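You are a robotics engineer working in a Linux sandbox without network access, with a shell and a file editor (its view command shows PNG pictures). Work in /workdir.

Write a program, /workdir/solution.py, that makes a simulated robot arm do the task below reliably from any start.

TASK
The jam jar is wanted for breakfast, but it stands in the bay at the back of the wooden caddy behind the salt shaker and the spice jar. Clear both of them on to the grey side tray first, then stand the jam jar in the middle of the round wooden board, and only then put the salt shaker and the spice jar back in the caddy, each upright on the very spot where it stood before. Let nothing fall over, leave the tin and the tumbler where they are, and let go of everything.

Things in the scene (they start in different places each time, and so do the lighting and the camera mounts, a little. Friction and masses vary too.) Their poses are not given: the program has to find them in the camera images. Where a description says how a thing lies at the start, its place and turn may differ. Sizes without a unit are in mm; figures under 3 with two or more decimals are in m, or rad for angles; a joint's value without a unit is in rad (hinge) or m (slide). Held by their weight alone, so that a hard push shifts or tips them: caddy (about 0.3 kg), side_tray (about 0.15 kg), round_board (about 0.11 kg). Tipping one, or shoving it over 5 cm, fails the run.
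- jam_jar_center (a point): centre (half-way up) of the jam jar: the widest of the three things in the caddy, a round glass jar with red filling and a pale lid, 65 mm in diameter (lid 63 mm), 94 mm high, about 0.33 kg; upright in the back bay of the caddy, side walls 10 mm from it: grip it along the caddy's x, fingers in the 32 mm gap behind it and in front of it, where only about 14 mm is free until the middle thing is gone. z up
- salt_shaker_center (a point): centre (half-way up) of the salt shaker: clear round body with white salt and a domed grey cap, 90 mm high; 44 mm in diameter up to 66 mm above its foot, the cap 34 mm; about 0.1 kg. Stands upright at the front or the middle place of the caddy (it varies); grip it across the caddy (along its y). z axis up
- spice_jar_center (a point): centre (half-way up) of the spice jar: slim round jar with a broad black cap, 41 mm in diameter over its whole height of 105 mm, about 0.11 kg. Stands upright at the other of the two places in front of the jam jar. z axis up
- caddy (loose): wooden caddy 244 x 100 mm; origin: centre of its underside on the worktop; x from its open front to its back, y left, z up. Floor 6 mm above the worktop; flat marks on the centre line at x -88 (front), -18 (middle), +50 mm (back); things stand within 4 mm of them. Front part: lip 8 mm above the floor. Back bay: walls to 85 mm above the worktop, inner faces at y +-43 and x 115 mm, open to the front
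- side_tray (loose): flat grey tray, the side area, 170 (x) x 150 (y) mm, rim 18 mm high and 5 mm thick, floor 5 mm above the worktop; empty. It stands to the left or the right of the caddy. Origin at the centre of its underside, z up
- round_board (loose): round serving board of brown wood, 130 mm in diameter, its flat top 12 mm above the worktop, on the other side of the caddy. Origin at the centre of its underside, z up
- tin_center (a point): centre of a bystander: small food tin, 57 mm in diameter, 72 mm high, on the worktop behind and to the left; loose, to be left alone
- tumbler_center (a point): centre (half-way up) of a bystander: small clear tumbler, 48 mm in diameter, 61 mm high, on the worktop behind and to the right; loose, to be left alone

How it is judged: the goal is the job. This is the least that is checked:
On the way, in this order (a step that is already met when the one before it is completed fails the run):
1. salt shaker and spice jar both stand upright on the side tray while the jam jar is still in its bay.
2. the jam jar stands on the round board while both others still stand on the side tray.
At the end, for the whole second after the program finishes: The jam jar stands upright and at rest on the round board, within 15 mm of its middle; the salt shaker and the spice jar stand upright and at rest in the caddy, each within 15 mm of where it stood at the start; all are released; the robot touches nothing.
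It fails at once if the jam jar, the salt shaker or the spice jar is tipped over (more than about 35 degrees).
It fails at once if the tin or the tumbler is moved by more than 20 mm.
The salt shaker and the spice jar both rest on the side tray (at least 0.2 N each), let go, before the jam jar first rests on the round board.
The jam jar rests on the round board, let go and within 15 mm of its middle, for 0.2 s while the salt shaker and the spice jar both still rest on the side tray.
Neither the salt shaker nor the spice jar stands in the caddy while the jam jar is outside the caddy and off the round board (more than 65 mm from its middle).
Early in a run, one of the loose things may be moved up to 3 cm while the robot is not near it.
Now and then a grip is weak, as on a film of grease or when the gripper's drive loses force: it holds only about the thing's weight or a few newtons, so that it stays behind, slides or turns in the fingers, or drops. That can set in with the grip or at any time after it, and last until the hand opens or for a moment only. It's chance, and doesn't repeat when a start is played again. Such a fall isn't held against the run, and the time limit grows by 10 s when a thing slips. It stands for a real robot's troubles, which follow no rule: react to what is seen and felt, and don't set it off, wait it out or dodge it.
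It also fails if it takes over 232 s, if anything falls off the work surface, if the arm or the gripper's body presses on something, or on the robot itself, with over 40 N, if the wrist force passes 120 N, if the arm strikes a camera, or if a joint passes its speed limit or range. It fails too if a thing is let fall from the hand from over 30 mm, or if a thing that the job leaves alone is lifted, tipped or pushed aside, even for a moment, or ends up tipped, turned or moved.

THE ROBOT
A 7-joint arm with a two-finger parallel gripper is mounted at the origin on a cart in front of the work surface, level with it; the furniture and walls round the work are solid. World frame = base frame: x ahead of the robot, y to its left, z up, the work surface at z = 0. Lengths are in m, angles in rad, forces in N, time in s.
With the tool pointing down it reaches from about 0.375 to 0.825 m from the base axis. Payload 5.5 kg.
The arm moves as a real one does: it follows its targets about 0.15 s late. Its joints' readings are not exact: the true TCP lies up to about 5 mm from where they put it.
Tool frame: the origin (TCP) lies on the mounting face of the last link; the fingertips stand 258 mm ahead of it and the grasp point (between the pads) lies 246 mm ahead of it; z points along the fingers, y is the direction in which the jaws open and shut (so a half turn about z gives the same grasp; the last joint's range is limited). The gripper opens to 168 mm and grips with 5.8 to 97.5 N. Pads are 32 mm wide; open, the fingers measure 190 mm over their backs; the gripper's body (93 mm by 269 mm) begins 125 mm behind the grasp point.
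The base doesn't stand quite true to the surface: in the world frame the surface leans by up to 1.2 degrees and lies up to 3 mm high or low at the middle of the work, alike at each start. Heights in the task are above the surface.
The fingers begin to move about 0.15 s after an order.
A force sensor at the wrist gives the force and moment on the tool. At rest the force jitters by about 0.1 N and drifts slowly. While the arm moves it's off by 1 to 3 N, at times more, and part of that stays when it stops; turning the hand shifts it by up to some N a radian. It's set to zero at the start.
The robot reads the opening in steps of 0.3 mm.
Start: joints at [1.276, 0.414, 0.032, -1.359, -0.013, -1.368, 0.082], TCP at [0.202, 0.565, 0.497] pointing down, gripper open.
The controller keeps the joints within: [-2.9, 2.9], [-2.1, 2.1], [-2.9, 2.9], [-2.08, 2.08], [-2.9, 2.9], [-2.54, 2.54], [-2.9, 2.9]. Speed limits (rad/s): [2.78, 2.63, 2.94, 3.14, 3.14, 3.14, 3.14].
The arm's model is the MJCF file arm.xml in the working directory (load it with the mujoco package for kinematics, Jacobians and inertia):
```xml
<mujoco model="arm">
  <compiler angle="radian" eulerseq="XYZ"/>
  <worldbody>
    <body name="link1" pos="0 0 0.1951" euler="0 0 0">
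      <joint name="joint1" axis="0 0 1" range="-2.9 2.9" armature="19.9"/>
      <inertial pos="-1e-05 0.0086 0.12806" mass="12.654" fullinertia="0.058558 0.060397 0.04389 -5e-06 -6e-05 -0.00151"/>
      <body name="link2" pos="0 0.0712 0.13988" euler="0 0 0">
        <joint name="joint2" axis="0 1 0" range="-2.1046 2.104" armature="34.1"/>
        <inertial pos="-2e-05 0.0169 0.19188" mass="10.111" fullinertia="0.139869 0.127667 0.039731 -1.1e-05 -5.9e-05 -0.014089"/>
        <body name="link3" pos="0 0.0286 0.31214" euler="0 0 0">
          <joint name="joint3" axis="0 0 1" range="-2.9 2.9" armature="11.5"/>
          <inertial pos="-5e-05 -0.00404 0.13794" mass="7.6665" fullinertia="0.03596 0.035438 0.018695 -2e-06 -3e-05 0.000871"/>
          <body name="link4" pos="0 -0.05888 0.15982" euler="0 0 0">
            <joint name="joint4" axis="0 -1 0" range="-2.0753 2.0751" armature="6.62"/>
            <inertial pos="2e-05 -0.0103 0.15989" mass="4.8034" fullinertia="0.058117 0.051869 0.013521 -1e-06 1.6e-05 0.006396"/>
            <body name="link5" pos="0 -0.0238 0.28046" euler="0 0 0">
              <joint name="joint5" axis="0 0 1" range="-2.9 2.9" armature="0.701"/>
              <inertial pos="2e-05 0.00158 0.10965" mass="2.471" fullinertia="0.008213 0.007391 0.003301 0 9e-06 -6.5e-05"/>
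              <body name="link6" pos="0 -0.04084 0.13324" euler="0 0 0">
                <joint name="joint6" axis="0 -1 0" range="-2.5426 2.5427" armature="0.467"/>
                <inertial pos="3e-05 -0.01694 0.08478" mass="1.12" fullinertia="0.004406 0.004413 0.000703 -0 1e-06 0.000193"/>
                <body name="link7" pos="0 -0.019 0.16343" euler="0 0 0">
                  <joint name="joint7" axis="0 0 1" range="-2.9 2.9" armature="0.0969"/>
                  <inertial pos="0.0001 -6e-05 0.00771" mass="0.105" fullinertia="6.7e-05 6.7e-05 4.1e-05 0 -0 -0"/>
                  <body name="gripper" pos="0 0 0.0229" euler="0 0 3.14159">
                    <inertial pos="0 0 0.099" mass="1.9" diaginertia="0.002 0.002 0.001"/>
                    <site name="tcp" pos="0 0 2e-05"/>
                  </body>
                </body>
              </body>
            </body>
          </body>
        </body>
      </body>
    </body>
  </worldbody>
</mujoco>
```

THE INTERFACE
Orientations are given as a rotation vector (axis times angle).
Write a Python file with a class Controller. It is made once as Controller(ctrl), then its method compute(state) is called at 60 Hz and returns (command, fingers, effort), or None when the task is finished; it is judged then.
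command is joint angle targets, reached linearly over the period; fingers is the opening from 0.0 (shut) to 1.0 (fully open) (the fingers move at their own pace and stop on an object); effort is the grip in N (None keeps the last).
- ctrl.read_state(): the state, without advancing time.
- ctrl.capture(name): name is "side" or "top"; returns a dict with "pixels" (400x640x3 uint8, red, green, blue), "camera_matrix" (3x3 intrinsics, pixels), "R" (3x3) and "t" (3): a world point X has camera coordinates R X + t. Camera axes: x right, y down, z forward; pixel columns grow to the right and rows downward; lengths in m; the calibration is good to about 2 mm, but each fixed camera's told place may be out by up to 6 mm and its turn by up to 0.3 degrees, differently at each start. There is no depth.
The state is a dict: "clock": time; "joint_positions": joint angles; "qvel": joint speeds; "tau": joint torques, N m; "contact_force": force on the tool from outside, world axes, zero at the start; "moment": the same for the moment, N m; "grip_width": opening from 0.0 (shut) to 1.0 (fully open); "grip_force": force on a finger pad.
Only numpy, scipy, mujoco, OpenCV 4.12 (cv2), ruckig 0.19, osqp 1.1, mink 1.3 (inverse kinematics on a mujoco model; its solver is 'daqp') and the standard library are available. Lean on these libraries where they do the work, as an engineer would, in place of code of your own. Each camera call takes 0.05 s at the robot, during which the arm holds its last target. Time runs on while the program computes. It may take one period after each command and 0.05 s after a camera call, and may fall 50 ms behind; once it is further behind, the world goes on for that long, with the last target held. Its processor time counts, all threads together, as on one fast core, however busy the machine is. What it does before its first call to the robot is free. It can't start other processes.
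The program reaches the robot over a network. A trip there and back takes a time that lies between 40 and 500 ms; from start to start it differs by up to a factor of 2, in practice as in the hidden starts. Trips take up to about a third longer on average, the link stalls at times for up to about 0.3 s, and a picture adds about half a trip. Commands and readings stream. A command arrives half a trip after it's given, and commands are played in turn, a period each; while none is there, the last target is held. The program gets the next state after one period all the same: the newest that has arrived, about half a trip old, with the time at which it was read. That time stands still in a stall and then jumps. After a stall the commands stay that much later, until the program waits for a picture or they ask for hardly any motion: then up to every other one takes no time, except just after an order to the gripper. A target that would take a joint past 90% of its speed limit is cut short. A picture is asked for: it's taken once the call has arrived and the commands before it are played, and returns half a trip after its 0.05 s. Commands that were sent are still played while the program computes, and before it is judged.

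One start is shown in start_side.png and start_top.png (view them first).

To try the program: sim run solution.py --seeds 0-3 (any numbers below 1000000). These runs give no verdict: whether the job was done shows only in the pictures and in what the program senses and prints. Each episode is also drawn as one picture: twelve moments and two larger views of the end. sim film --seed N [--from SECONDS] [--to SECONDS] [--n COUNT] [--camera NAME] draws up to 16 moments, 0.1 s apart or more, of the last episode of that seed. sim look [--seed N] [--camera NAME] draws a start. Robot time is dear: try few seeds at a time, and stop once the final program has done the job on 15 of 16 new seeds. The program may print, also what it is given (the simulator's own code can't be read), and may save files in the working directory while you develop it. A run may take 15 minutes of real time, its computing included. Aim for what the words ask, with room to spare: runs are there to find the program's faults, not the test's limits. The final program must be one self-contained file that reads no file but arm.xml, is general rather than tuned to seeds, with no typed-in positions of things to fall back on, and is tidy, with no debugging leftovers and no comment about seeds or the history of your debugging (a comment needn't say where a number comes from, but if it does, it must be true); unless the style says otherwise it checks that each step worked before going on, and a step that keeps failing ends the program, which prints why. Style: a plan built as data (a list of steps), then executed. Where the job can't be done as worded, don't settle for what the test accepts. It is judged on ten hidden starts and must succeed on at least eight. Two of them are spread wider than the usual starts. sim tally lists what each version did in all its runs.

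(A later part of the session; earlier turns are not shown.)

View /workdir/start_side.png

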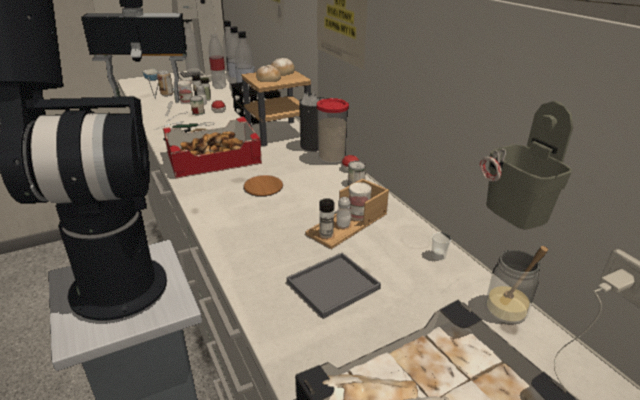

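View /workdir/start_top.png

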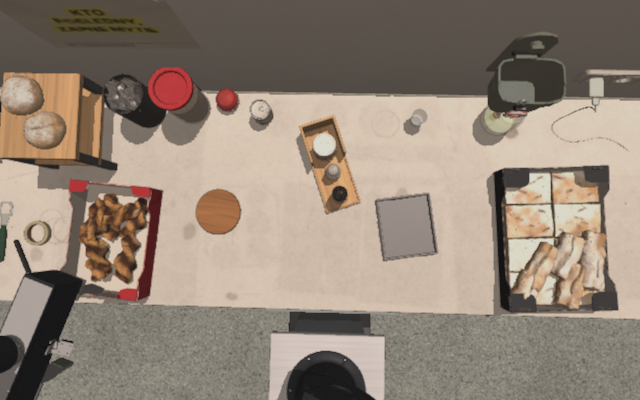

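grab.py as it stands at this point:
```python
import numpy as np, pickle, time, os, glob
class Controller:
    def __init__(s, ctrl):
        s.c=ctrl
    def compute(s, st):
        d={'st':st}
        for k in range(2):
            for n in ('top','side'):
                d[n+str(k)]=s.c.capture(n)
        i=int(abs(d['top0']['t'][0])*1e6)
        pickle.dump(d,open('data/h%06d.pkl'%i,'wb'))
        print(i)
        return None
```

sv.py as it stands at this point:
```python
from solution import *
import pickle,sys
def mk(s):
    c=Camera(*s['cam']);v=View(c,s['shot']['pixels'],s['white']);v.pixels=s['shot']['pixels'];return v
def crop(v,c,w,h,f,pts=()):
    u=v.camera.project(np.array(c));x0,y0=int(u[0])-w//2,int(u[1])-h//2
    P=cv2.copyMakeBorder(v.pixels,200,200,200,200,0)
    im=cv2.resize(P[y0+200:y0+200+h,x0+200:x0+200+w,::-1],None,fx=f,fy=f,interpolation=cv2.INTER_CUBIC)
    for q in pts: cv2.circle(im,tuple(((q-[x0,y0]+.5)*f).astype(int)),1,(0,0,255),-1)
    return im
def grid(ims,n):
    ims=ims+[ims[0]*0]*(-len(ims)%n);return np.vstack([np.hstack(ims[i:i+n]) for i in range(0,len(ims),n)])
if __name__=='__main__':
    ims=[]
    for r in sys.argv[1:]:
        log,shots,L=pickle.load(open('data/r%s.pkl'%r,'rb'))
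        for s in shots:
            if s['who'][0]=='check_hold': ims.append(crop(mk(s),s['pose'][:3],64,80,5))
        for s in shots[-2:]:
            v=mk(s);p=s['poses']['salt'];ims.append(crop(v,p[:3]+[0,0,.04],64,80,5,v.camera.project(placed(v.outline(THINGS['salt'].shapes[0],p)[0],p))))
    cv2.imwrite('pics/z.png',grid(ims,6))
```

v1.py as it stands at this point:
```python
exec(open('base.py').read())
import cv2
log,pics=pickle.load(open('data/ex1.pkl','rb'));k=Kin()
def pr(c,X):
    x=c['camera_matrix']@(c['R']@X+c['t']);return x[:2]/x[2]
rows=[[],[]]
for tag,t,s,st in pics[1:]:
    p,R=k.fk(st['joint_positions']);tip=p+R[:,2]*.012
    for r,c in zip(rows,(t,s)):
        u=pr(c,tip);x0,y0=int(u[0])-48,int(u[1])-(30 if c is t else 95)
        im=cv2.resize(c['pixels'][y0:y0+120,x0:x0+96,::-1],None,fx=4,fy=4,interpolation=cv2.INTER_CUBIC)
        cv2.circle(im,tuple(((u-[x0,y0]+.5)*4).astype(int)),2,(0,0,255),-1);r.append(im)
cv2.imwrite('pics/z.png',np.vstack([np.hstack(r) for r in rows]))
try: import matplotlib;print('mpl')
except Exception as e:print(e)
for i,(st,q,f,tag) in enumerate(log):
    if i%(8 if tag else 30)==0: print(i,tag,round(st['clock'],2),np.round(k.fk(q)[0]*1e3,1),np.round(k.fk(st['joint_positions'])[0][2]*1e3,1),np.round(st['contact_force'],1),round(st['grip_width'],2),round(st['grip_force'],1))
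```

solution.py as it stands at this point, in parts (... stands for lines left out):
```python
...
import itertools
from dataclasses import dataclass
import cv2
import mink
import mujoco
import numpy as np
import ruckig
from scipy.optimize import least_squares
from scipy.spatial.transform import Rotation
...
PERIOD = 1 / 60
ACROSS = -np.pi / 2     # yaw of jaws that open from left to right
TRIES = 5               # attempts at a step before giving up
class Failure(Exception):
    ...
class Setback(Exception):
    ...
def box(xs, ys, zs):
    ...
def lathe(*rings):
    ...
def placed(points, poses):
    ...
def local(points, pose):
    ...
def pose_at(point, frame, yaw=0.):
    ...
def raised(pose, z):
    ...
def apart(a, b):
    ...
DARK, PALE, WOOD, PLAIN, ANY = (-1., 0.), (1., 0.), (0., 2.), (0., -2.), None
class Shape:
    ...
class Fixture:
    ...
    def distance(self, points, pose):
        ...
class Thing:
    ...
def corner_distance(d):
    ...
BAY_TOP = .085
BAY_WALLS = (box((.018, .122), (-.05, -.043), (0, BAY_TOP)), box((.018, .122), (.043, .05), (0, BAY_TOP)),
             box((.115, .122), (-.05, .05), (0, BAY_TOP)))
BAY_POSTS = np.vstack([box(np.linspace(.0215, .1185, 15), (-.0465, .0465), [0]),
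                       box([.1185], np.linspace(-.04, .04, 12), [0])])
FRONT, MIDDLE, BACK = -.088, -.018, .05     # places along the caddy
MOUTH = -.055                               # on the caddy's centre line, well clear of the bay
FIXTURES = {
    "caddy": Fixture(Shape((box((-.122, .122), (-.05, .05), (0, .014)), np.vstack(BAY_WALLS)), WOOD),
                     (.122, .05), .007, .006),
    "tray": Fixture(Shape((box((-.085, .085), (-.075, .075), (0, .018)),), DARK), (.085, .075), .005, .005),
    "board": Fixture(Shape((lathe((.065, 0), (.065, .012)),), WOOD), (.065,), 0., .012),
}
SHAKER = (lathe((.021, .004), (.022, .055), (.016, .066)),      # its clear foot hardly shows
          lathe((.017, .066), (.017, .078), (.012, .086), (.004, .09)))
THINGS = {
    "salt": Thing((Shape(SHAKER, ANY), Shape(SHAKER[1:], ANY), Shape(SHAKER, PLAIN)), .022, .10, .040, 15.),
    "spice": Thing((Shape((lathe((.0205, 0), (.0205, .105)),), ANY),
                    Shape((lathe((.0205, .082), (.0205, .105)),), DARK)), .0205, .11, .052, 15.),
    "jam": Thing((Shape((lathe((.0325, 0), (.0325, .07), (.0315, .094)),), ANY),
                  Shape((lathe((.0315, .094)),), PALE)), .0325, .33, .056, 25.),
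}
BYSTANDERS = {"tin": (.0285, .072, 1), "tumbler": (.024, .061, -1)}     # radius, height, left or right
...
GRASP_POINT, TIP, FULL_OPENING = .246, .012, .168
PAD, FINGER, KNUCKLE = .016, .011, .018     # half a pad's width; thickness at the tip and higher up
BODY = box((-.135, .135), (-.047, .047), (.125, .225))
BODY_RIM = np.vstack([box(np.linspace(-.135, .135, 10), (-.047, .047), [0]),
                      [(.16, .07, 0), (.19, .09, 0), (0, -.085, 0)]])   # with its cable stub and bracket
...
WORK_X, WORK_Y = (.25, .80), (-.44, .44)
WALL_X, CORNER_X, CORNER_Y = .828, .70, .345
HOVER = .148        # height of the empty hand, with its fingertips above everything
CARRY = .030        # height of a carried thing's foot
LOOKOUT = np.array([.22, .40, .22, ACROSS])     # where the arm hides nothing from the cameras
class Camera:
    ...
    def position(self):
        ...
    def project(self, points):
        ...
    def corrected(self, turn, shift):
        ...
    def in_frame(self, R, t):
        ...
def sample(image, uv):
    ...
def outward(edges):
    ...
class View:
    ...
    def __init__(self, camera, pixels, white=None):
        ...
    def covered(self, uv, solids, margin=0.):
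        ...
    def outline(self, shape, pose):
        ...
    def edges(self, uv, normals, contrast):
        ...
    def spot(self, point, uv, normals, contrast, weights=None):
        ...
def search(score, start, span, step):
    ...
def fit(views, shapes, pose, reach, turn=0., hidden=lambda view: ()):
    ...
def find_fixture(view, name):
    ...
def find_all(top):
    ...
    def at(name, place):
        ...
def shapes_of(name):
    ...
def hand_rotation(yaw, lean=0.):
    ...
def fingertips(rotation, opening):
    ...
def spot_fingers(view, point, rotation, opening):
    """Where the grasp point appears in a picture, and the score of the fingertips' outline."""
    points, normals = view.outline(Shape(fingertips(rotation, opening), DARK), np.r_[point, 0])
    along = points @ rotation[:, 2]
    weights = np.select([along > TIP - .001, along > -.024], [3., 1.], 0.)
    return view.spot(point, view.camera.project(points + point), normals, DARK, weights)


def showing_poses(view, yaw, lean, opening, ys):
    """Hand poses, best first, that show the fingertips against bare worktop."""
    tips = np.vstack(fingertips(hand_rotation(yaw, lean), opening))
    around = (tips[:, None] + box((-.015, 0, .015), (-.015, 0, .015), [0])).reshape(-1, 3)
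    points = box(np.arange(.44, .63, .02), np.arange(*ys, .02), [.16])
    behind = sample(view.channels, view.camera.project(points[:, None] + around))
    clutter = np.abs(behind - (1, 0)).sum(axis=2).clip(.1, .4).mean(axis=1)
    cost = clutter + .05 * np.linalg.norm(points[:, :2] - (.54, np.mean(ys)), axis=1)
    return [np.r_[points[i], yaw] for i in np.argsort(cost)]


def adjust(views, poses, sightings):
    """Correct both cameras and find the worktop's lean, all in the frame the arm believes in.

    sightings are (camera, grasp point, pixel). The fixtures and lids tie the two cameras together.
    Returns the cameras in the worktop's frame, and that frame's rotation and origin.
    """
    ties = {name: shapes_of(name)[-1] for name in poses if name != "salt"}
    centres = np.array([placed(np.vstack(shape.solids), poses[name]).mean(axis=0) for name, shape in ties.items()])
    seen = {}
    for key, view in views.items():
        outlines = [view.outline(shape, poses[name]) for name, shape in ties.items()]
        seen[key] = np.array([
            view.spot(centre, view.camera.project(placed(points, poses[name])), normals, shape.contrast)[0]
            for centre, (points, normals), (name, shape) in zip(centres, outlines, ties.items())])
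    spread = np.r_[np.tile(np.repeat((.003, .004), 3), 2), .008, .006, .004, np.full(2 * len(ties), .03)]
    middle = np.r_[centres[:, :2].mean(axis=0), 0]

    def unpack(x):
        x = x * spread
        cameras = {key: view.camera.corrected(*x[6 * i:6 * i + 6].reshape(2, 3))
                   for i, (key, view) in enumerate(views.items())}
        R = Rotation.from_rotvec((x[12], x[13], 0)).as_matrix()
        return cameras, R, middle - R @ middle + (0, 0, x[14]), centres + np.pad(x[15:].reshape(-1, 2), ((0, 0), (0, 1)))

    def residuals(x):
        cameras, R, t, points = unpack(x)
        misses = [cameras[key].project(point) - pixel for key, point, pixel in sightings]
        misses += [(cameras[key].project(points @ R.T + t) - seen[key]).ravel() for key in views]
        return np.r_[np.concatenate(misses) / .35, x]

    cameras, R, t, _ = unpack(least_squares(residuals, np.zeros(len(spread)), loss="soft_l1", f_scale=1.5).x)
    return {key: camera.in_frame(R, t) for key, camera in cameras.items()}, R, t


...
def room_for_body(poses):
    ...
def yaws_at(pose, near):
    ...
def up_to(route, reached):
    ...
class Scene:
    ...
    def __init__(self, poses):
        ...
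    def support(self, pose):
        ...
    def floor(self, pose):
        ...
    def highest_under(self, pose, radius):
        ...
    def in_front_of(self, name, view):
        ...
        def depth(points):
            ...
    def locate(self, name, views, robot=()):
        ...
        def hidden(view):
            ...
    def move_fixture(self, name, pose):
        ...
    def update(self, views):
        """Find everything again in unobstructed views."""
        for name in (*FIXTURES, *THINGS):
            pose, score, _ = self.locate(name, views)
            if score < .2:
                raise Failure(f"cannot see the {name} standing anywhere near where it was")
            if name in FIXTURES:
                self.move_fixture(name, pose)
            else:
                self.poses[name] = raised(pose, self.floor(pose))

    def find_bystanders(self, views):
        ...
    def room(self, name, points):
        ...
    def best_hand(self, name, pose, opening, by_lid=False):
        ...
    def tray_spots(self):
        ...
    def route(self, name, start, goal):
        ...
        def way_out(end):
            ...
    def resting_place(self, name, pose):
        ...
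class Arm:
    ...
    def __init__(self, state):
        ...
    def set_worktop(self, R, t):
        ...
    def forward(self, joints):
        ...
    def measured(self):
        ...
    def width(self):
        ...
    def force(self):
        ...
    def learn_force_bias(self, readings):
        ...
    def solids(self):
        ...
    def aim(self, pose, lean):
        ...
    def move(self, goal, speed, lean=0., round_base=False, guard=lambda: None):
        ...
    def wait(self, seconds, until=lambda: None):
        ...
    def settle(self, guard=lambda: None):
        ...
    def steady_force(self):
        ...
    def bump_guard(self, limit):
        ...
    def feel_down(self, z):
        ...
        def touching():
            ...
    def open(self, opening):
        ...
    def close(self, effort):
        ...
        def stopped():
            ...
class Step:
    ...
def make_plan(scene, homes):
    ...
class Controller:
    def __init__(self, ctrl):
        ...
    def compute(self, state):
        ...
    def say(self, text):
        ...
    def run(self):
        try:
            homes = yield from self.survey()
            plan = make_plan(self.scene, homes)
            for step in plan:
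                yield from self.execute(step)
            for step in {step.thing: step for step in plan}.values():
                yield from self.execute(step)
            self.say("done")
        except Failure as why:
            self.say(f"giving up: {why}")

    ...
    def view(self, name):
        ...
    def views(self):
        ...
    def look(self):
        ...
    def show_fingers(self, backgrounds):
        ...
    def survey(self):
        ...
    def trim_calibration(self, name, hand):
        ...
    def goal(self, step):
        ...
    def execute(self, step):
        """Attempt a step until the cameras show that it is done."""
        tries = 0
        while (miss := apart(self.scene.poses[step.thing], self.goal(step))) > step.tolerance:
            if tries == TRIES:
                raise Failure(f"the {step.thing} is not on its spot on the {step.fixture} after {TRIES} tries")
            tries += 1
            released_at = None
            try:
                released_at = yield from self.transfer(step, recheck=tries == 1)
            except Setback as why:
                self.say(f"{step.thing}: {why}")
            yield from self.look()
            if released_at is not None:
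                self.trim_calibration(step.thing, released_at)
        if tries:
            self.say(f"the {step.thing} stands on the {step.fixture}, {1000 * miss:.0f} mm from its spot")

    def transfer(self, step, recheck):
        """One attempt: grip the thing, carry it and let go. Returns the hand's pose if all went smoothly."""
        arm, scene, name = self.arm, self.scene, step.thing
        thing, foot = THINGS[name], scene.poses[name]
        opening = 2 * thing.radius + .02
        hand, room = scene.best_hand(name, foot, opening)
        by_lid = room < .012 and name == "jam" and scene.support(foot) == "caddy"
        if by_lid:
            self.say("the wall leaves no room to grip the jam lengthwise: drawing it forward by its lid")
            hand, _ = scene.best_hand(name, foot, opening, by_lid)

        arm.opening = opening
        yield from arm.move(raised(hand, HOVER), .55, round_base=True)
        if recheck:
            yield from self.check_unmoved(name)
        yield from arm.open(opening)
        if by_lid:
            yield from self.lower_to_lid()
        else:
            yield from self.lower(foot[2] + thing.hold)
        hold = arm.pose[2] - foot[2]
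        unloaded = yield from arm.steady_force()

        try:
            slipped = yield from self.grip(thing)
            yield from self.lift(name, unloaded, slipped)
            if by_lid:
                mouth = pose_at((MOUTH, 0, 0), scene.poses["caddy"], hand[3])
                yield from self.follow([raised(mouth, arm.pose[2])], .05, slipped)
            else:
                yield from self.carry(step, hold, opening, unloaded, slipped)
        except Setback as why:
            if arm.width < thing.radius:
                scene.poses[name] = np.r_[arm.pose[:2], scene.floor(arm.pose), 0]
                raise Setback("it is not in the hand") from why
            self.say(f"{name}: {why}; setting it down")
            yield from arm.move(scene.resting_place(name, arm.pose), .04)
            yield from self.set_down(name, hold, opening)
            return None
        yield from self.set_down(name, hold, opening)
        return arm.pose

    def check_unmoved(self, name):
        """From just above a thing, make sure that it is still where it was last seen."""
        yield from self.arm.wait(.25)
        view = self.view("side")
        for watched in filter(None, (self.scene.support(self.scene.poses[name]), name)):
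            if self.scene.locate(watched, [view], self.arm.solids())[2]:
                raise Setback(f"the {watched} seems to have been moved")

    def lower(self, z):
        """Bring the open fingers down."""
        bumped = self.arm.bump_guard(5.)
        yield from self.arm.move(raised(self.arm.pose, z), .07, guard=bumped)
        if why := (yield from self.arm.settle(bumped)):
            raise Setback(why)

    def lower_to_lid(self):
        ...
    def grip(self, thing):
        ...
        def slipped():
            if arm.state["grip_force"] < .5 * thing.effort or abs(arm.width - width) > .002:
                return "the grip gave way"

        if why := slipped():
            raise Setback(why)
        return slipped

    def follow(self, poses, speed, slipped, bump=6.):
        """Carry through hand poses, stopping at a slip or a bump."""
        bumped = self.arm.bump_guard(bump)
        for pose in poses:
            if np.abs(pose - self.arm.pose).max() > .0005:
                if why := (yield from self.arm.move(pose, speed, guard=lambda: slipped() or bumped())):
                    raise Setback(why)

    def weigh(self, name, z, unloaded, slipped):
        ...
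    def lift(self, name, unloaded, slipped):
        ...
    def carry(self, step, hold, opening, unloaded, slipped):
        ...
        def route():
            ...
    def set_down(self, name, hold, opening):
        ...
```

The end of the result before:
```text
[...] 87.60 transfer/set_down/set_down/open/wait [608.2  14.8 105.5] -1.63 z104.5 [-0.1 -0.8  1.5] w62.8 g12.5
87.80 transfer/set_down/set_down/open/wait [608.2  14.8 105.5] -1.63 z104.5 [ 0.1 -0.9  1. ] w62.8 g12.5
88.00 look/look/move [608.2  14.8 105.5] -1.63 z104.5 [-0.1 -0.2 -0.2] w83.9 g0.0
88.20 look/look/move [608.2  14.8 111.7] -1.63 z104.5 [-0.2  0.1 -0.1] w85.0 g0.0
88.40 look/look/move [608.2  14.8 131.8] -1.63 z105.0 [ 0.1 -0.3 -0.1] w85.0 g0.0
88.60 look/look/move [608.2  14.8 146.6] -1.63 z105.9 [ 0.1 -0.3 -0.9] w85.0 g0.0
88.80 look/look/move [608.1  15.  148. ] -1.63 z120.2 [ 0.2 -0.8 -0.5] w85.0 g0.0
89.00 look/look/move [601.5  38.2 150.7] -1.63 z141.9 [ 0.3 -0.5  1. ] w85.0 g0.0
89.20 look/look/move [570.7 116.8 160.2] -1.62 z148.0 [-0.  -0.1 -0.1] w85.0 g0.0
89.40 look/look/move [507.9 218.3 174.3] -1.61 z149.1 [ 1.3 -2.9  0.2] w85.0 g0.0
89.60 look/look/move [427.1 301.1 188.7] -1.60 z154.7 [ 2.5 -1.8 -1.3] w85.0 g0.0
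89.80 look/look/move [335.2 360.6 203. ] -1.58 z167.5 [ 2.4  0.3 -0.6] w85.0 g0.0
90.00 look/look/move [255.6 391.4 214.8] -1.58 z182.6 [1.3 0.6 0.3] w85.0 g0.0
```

```bash
cd /workdir; cat > st2.py <<'E'
import pickle,glob,numpy as np,itertools
for f in sorted(glob.glob('data/r*.pkl')):
    if '016281' in f or '026408' in f: continue
    log=pickle.load(open(f,'rb'))[0];o=[]
    for k,g in itertools.groupby(log,lambda e:'lift' in e[3] or 'carry' in e[3] or 'transfer/follow' in e[3]):
        if k:
            g=list(g);G=np.array([e[0]['grip_force'] for e in g]);W=np.array([e[0]['grip_width']*168 for e in g]);F=np.array([e[4] for e in g if 'lift' not in e[3]] or [[0,0,0]])
            o.append('%.2f/%d/%.1f/%.1f'%(G.min()/G.max(),(G<.9*G.max()).sum(),np.ptp(W),np.linalg.norm(F-np.median(F,0),axis=1).max()))
    print(f,*o)
E
python st2.py
```

```text
data/r004883.pkl 1.00/0/0.0/1.8 1.00/0/0.0/1.9 1.00/0/0.0/0.9 1.00/0/0.0/1.9 1.00/0/0.0/1.7 1.00/0/0.0/1.9
data/r006659.pkl 0.99/0/0.0/1.9 1.00/0/0.0/1.7 1.00/0/0.0/1.2 1.00/0/0.0/2.2 1.00/0/0.0/1.5 1.00/0/0.0/2.0
data/r008566.pkl 1.00/0/0.0/1.7 1.00/0/0.0/1.8 0.72/49/1.1/0.0 1.00/0/0.0/1.7 1.00/0/0.0/1.9 1.00/0/0.0/1.7
data/r012122.pkl 0.99/0/0.0/1.4 1.00/0/0.0/1.9 1.00/0/0.0/0.9 1.00/0/0.0/1.9 1.00/0/0.0/1.6 1.00/0/0.0/1.6
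data/r014639.pkl 1.00/0/0.0/1.9 1.00/0/0.0/2.0 1.00/0/0.0/1.7 1.00/0/0.0/1.9 1.00/0/0.0/1.9
data/r015134.pkl 1.00/0/0.0/1.7 1.00/0/0.0/2.1 1.00/0/0.0/2.4 1.00/0/0.0/2.1 1.00/0/0.0/2.1
data/r018995.pkl 1.00/0/0.0/1.6 1.00/0/0.0/2.1 1.00/0/0.0/1.0 0.87/1/1.1/1.9 1.00/0/0.0/1.9 1.00/0/0.0/2.0
data/r021147.pkl 1.00/0/0.0/1.5 1.00/0/0.0/2.0 1.00/0/0.0/2.1 1.00/0/0.0/2.0 1.00/0/0.0/1.7
data/r021162.pkl 1.00/0/0.0/1.6 1.00/0/0.0/1.6 1.00/0/0.0/1.8 1.00/0/0.0/1.5 1.00/0/0.0/2.1
data/r024933.pkl 1.00/0/0.3/2.0 1.00/0/0.0/1.7 1.00/0/0.0/2.0 1.00/0/0.0/1.5 1.00/0/0.0/1.4
data/r027370.pkl 1.00/0/0.0/1.6 0.98/0/0.0/1.8 1.00/0/0.0/1.0 1.00/0/0.0/1.9 0.99/0/0.0/1.9 1.00/0/0.0/1.6
data/r028397.pkl 1.00/0/0.0/2.0 1.00/0/0.0/1.8 1.00/0/0.0/1.8 1.00/0/0.0/2.0 1.00/0/0.0/1.6
```

```bash
cd /workdir; python - <<'E'
s=open('solution.py').read()
def rep(a,b):
    global s
    assert s.count(a)==1,a
    s=s.replace(a,b)
rep('< .5 * thing.effort','< .8 * thing.effort')
rep('slipped, bump=6.)','slipped, bump=4.)')
rep("            if score < .2:\n","            if score < .28:\n")
rep('''        yield from self.arm.move(raised(self.arm.pose, z), .07, guard=bumped)
        if why := (yield from self.arm.settle(bumped)):
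''','''        goal = raised(self.arm.pose, z)
        if why := (yield from self.arm.move(goal, .07, guard=bumped)) or (yield from self.arm.settle(bumped)):
''')
rep(", recheck=tries == 1)",")")
rep("def transfer(self, step, recheck)","def transfer(self, step)")
rep('''        if recheck:
            yield from self.check_unmoved(name)
''','''        yield from self.check_unmoved(scene.support(foot))
''')
i=s.index("    def check_unmoved");j=s.index("    def lower(self")
s=s[:i]+'''    def check_unmoved(self, fixture):
        """From just above a fixture, make sure that it is still where it was last seen."""
        if fixture:
            yield from self.arm.wait(.25)
            if self.scene.locate(fixture, [self.view("side")], self.arm.solids())[2]:
                raise Setback(f"the {fixture} has been moved")

'''+s[j:]
rep('''                yield from self.execute(step)
            self.say("done")''','''                if apart(self.scene.poses[step.thing], self.goal(step)) > step.tolerance + .005:
                    raise Failure(f"the {step.thing} has not stayed on its spot on the {step.fixture}")
            self.say("done")''')
i=s.index("def showing_poses");j=s.index("def adjust")
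s=s[:i]+'''def showing_poses(view, yaw, lean, opening, ys):
    """Hand poses, best first, that show the fingertips against bare worktop."""
    rotation = hand_rotation(yaw, lean)
    points = box(np.arange(.44, .63, .02), np.arange(*ys, .02), [.16])
    poses = np.c_[points, np.full(len(points), yaw)]
    poses = poses[room_for_body(poses - np.r_[BODY[:, 2].mean() * rotation[:, 2], 0]) > .04]
    tips = np.vstack(fingertips(rotation, opening))
    around = (tips[:, None] + box((-.015, 0, .015), (-.015, 0, .015), [0])).reshape(-1, 3)
    behind = sample(view.channels, view.camera.project(poses[:, None, :3] + around))
    clutter = np.abs(behind - (1, 0)).sum(axis=2).clip(.1, .4).mean(axis=1)
    return poses[np.argsort(clutter + .05 * np.linalg.norm(poses[:, :2] - (.54, np.mean(ys)), axis=1))]


'''+s[j:]
open('solution.py','w').write(s)
E
cat > grab.py <<'E'
import pickle
class Controller:
    def __init__(s, ctrl): s.c=ctrl
    def compute(s, st):
        d={n:s.c.capture(n) for n in ('top','side')}
        i=int(abs(d['top']['t'][0])*1e6);pickle.dump(d,open('data/p%06d.pkl'%i,'wb'));print(i)
E
sim run grab.py --seeds 100-139 | grep -v -e peaks -e printed | paste - - | awk '{print $2 $NF}' | xargs
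cat > t5.py <<'E'
from sv import *
import glob
np.set_printoptions(precision=2,suppress=True,linewidth=200)
ims=[]
for f in sorted(glob.glob('data/p*.pkl')):
    d=pickle.load(open(f,'rb'));V={}
    for n,c in d.items():V[n]=View(Camera(c['camera_matrix'],c['R'],c['t']),c['pixels']);V[n].pixels=c['pixels']
    cams,R,t=adjust(V,find_all(V['top']),[])
    for n in V:V[n].camera=cams[n]
    sc=Scene(find_all(V['top']));sc.update(V.values());sc.find_bystanders(V.values());P=dict(sc.poses)
    S=np.array([sc.locate(n,V.values())[1] for n in P])
    homes={n:local(P[n],P['caddy']) for n in THINGS};o=[]
    for s in make_plan(sc,homes)[:3]:
        op=2*THINGS[s.thing].radius+.02;h,r=sc.best_hand(s.thing,sc.poses[s.thing],op)
        if r<.012 and s.thing=='jam':
            r=sc.best_hand('jam',h,op,True)[1];h=pose_at((MOUTH,0,0),P['caddy'],P['caddy'][3]+ACROSS);o.append('lid')
        g,r2=sc.best_hand(s.thing,pose_at(s.spot,sc.poses[s.fixture]),op)
        rt=sc.route(s.thing,h,g);L=np.vstack([np.linspace(a_,b_,30) for a_,b_ in zip(rt,rt[1:])])
        o.append((int(1e3*min(r,room_for_body(L).min())),int(1e3*(sc.room(s.thing,L).min()-THINGS[s.thing].radius))));sc.poses[s.thing]=g
    print(f[6:12],P['caddy'][[0,1,3]],S,[int(1e3*min(np.hypot(h[0]-m,h[1]) for m in(FRONT,MIDDLE,BACK))) for h in homes.values()],*o)
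    v=V['top'];pts=[q for n,p in P.items() for q in v.camera.project(placed(v.outline(shapes_of(n)[-1],p)[0],p))[::4]]+[q for p,r in sc.bystanders for q in v.camera.project(placed(lathe((r,.065)),p))[::3]]
    ims.append(crop(v,[.56,0,0],330,210,1,pts))
cv2.imwrite('pics/z.png',grid(ims,6))
E
python t5.py
```

View /workdir/pics/z.png

```text
100:23643 101:13244 102:45543 103:5893 104:24568 105:49421 106:25655 107:21582 108:4483 109:6932 110:12270 111:33851 112:39550 113:6368 114:1748 115:15075 116:21732 117:12592 118:7565 119:12193 120:15004 121:13313 122:4041 123:2047 124:31736 125:11899 126:3011 127:21627 128:10555 129:14344 130:4404 131:4210 132:29846 133:22984 134:17372 135:6844 136:9798 137:24670 138:8102 139:7417 runrun
001748 [ 0.53 -0.07  0.23] [0.61 0.69 0.54 0.62 0.69 0.47] [2, 1, 2] (160, 28) (122, 12) (97, 7)
002047 [ 0.6  -0.08  0.01] [0.63 0.56 0.63 0.69 0.69 0.55] [1, 1, 0] (120, 27) (76, 17) (43, 10)
003011 [0.54 0.01 0.32] [0.59 0.68 0.53 0.66 0.69 0.54] [1, 2, 2] (201, 26) (158, 14) (76, 7)
004041 [ 0.65 -0.05 -0.22] [0.58 0.7  0.47 0.63 0.7  0.53] [1, 3, 0] (139, 26) (98, 13) lid (50, 42)
004210 [ 0.52 -0.05 -0.14] [0.62 0.71 0.52 0.6  0.74 0.56] [1, 1, 1] (228, 27) (165, 14) (115, 9)
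004404 [ 0.63 -0.12 -0.42] [0.62 0.69 0.55 0.6  0.68 0.52] [0, 0, 0] (157, 27) (88, 15) (13, 10)
004483 [ 0.65  0.11 -0.29] [0.62 0.7  0.54 0.71 0.69 0.54] [0, 2, 12] (108, 28) (87, 26) (30, 9)
005893 [ 0.61 -0.06 -0.13] [0.58 0.73 0.57 0.6  0.75 0.5 ] [1, 2, 2] (84, 28) (40, 16) (27, 8)
006368 [0.65 0.06 0.34] [0.57 0.67 0.58 0.67 0.7  0.53] [2, 2, 2] (34, 25) (20, 13) lid (40, 44)
006844 [ 0.6  -0.09  0.44] [0.59 0.64 0.48 0.67 0.68 0.56] [2, 1, 2] (86, 24) (89, 17) (32, 8)
006932 [ 0.53  0.13 -0.21] [0.58 0.71 0.51 0.6  0.74 0.51] [2, 1, 0] (201, 26) (150, 16) (109, 10)
007417 [0.51 0.02 0.16] [0.58 0.69 0.55 0.61 0.7  0.54] [4, 2, 17] (107, 24) (170, 32) (145, 10)
007565 [ 0.61  0.15 -0.15] [0.57 0.71 0.61 0.71 0.69 0.52] [2, 0, 0] (98, 27) (38, 15) (31, 9)
008102 [0.61 0.01 0.09] [0.57 0.67 0.54 0.64 0.67 0.55] [3, 3, 3] (45, 26) (97, 16) (27, 10)
009798 [ 0.62 -0.14  0.13] [0.56 0.67 0.61 0.64 0.7  0.51] [3, 0, 1] (53, 29) (26, 12) (14, 9)
010555 [0.56 0.05 0.19] [0.62 0.73 0.55 0.71 0.73 0.57] [1, 2, 2] (108, 29) (156, 13) (45, 7)
011899 [ 0.64 -0.08 -0.4 ] [0.59 0.69 0.59 0.6  0.72 0.5 ] [4, 2, 1] (159, 28) (91, 16) lid (34, 52)
012193 [ 0.64 -0.05 -0.47] [0.61 0.72 0.52 0.6  0.74 0.54] [1, 2, 1] (114, 26) (59, 16) lid (39, 41)
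012270 [ 0.65 -0.03  0.18] [0.61 0.6  0.51 0.67 0.72 0.55] [1, 1, 2] (128, 27) (63, 14) lid (23, 52)
012592 [ 0.63  0.01 -0.22] [0.61 0.6  0.57 0.62 0.67 0.51] [1, 1, 2] (173, 26) (125, 18) lid (59, 47)
013244 [ 0.61 -0.04 -0.04] [0.59 0.72 0.58 0.63 0.7  0.54] [1, 3, 1] (41, 26) (54, 15) (31, 10)
013313 [ 0.55 -0.01  0.34] [0.56 0.69 0.54 0.63 0.68 0.52] [1, 2, 0] (140, 25) (87, 16) (86, 10)
014344 [ 0.6  -0.1  -0.08] [0.57 0.7  0.58 0.63 0.71 0.53] [2, 2, 1] (48, 28) (67, 15) (33, 10)
015004 [ 0.56 -0.14 -0.33] [0.59 0.69 0.52 0.6  0.71 0.51] [2, 1, 1] (204, 26) (134, 15) (80, 8)
015075 [0.52 0.05 0.02] [0.59 0.69 0.57 0.59 0.69 0.52] [0, 2, 1] (118, 24) (187, 13) (126, 9)
017372 [ 0.64 -0.11 -0.12] [0.61 0.71 0.53 0.64 0.69 0.52] [1, 4, 1] (44, 26) (40, 14) lid (36, 51)
021582 [ 0.51 -0.04 -0.13] [0.6  0.67 0.61 0.6  0.7  0.52] [2, 1, 0] (194, 27) (117, 13) (130, 10)
021627 [ 0.6  -0.05  0.57] [0.63 0.7  0.53 0.66 0.7  0.61] [3, 1, 0] (123, 27) (67, 13) (23, 10)
021732 [ 0.52 -0.03  0.08] [0.58 0.69 0.59 0.61 0.7  0.51] [2, 1, 4] (190, 26) (146, 16) (119, 6)
022984 [ 0.52 -0.09  0.02] [0.58 0.67 0.6  0.64 0.7  0.55] [0, 2, 2] (178, 29) (120, 13) (117, 7)
023643 [ 0.66 -0.04 -0.6 ] [0.57 0.71 0.49 0.65 0.69 0.49] [2, 1, 2] (126, 28) (68, 13) lid (38, 44)
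024568 [ 0.51 -0.03  0.01] [0.6  0.69 0.51 0.63 0.71 0.55] [1, 1, 3] (225, 25) (172, 17) (103, 7)
024670 [0.5  0.06 0.61] [0.59 0.7  0.58 0.68 0.65 0.48] [3, 0, 2] (222, 24) (162, 14) (69, 8)
025655 [ 0.64  0.01 -0.17] [0.62 0.66 0.52 0.68 0.62 0.53] [0, 0, 7] (84, 26) (41, 21) lid (59, 46)
029846 [0.53 0.09 0.32] [0.6  0.59 0.54 0.61 0.67 0.52] [2, 3, 1] (98, 27) (166, 17) (51, 9)
031736 [0.57 0.11 0.4 ] [0.58 0.7  0.51 0.63 0.65 0.56] [3, 7, 1] (173, 22) (107, 14) (30, 9)
033851 [ 0.55  0.03 -0.04] [0.62 0.66 0.55 0.61 0.69 0.54] [0, 2, 1] (53, 26) (131, 15) (88, 9)
039550 [0.55 0.13 0.34] [0.63 0.68 0.6  0.64 0.69 0.55] [1, 2, 1] (211, 26) (144, 17) (34, 9)
045543 [ 0.53 -0.02 -0.22] [0.56 0.66 0.58 0.58 0.69 0.52] [1, 1, 1] (166, 27) (86, 15) (102, 9)
049421 [0.53 0.09 0.38] [0.61 0.71 0.64 0.62 0.75 0.56] [3, 0, 1] (163, 26) (104, 13) (107, 9)
```

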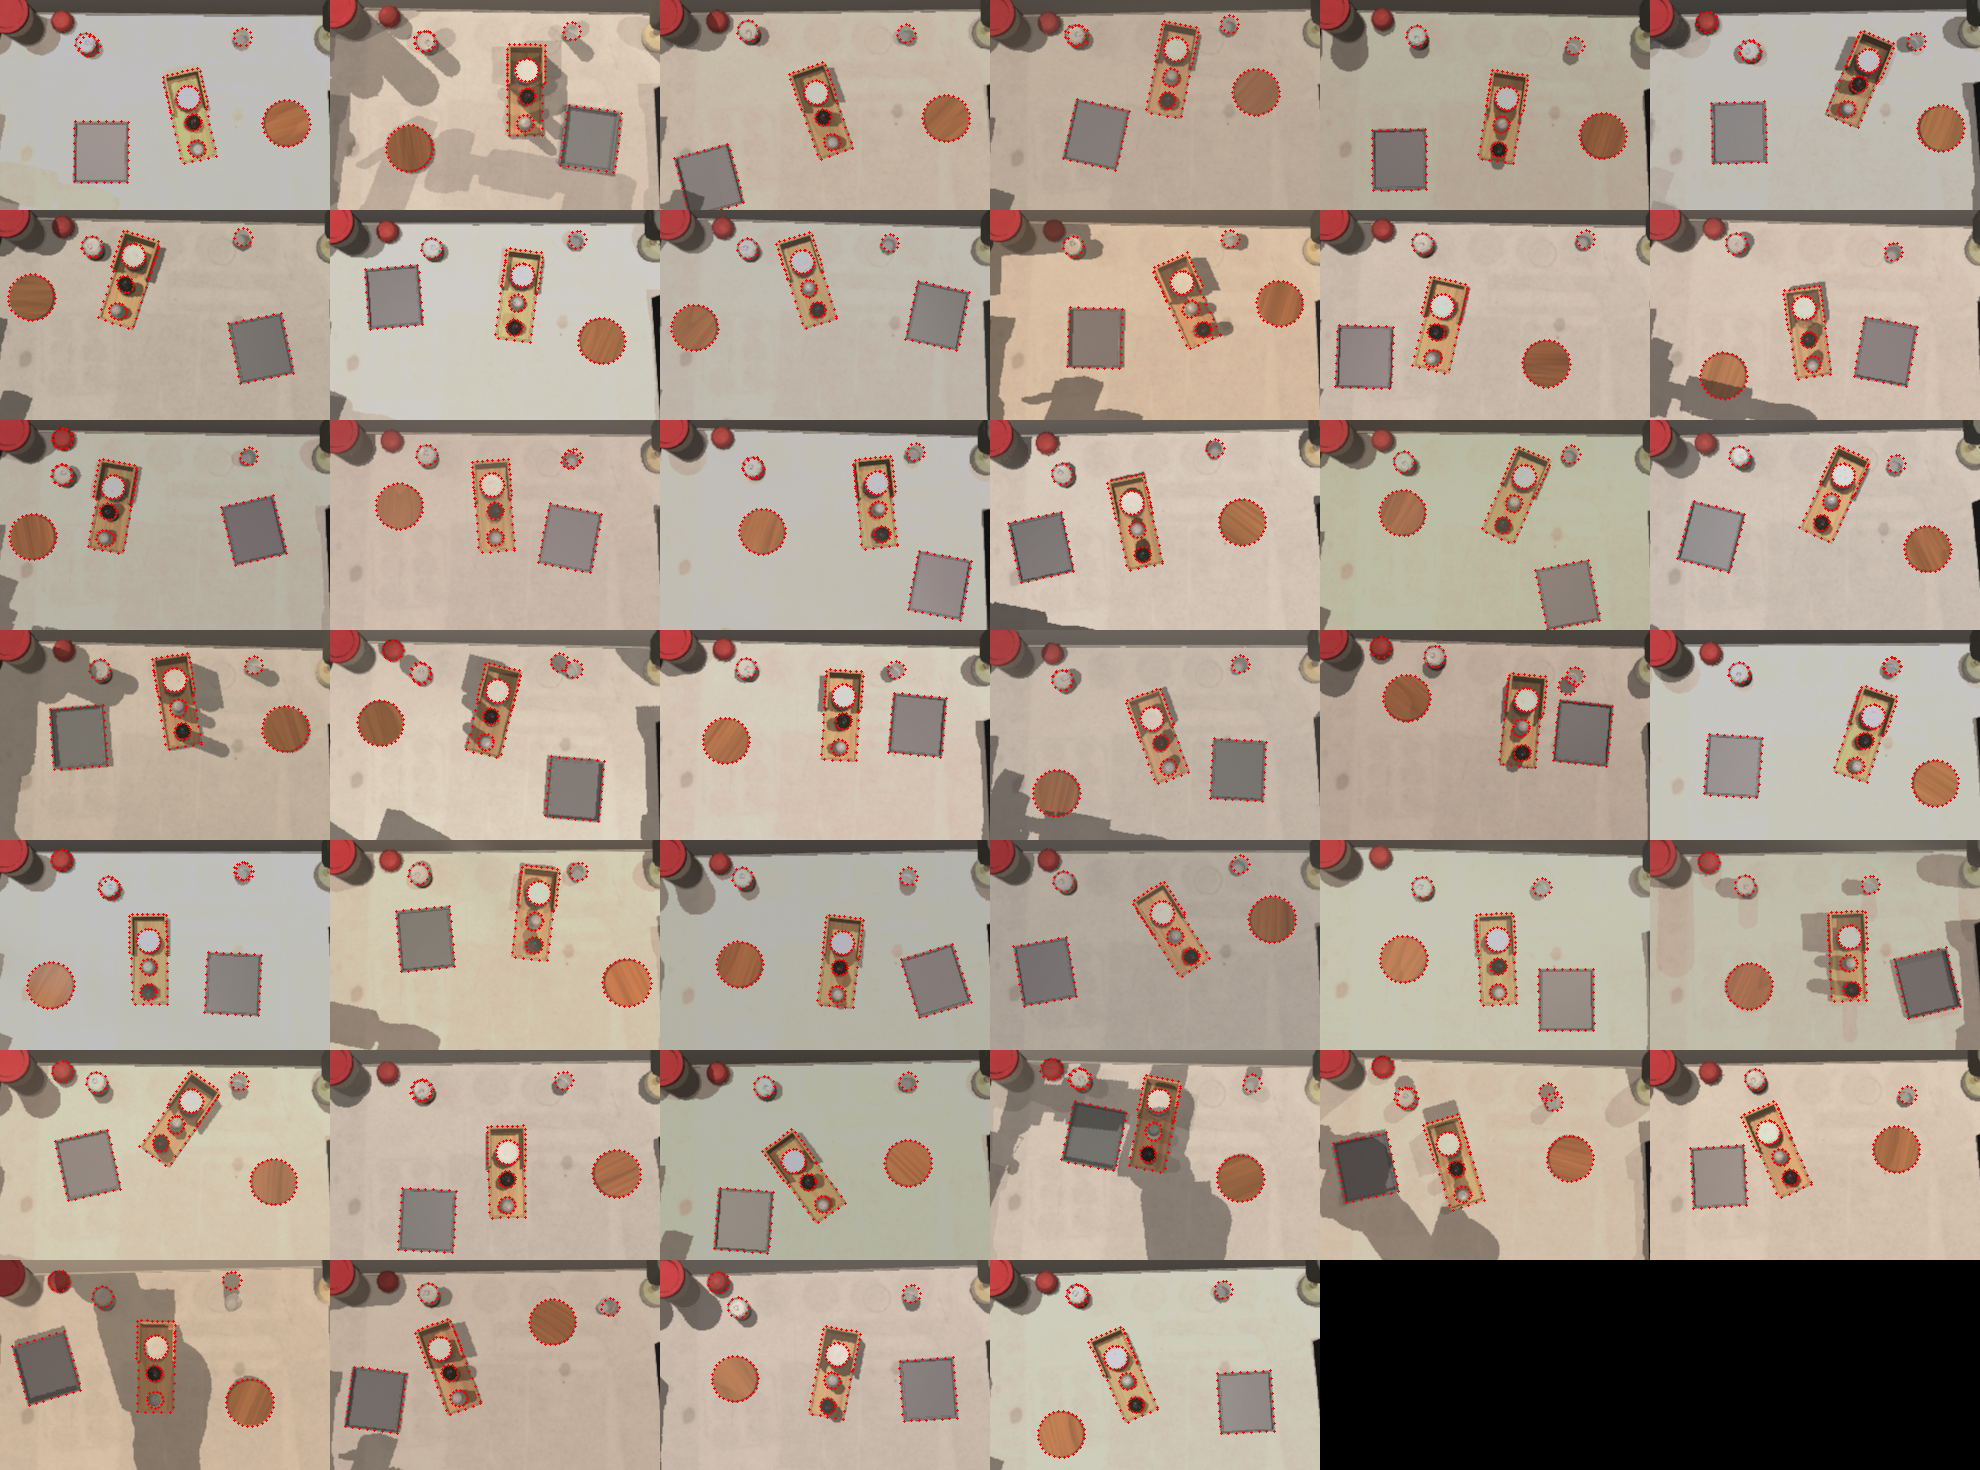

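```bash
cd /workdir; cat > t6.py <<'E'
from sv import *
np.set_printoptions(precision=1,suppress=True,linewidth=200)
ims=[]
for f in ('004483','007417','025655','031736'):
    d=pickle.load(open('data/p%s.pkl'%f,'rb'));V={}
    for n,c in d.items():V[n]=View(Camera(c['camera_matrix'],c['R'],c['t']),c['pixels']);V[n].pixels=c['pixels']
    cams,R,t=adjust(V,find_all(V['top']),[])
    for n in V:V[n].camera=cams[n]
    sc=Scene(find_all(V['top']));a={n:local(sc.poses[n],sc.poses['caddy'])[:2]*1e3 for n in THINGS};sc.update(V.values());P=sc.poses
    print(f,a,{n:local(sc.poses[n],sc.poses['caddy'])[:2]*1e3 for n in THINGS})
    for v in V.values():
        pts=[q for n in THINGS for s in shapes_of(n) for q in v.camera.project(placed(v.outline(s,P[n])[0],P[n]))[::2]]
        ims.append(crop(v,P['caddy'][:3]+[0,0,.04],96,96,5,pts))
cv2.imwrite('pics/z.png',grid(ims,4))
E
python t6.py
```

View /workdir/pics/z.png

```text
004483 {'salt': array([-88.7,   1.2]), 'spice': array([-17.9,  -1.4]), 'jam': array([60.8,  2.1])} {'salt': array([-88.5,   0.5]), 'spice': array([-17.7,  -2.3]), 'jam': array([62.1,  1.5])}
007417 {'salt': array([-84.7,  -2.5]), 'spice': array([-17.8,  -1. ]), 'jam': array([66.8,  1.8])} {'salt': array([-84.7,  -2.9]), 'spice': array([-18.,  -2.]), 'jam': array([67.1, -0.3])}
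025655 {'salt': array([-19.3,  -0.6]), 'spice': array([-87.9,  -0.3]), 'jam': array([57.2, -0.4])} {'salt': array([-18.5,  -0.8]), 'spice': array([-87.6,  -0.3]), 'jam': array([57.6, -0.7])}
031736 {'salt': array([-20.2,  -0.9]), 'spice': array([-85.1,  -7. ]), 'jam': array([49.2,  1.4])} {'salt': array([-21.,  -2.]), 'spice': array([-85.9,  -7. ]), 'jam': array([48.2, -0.7])}
```

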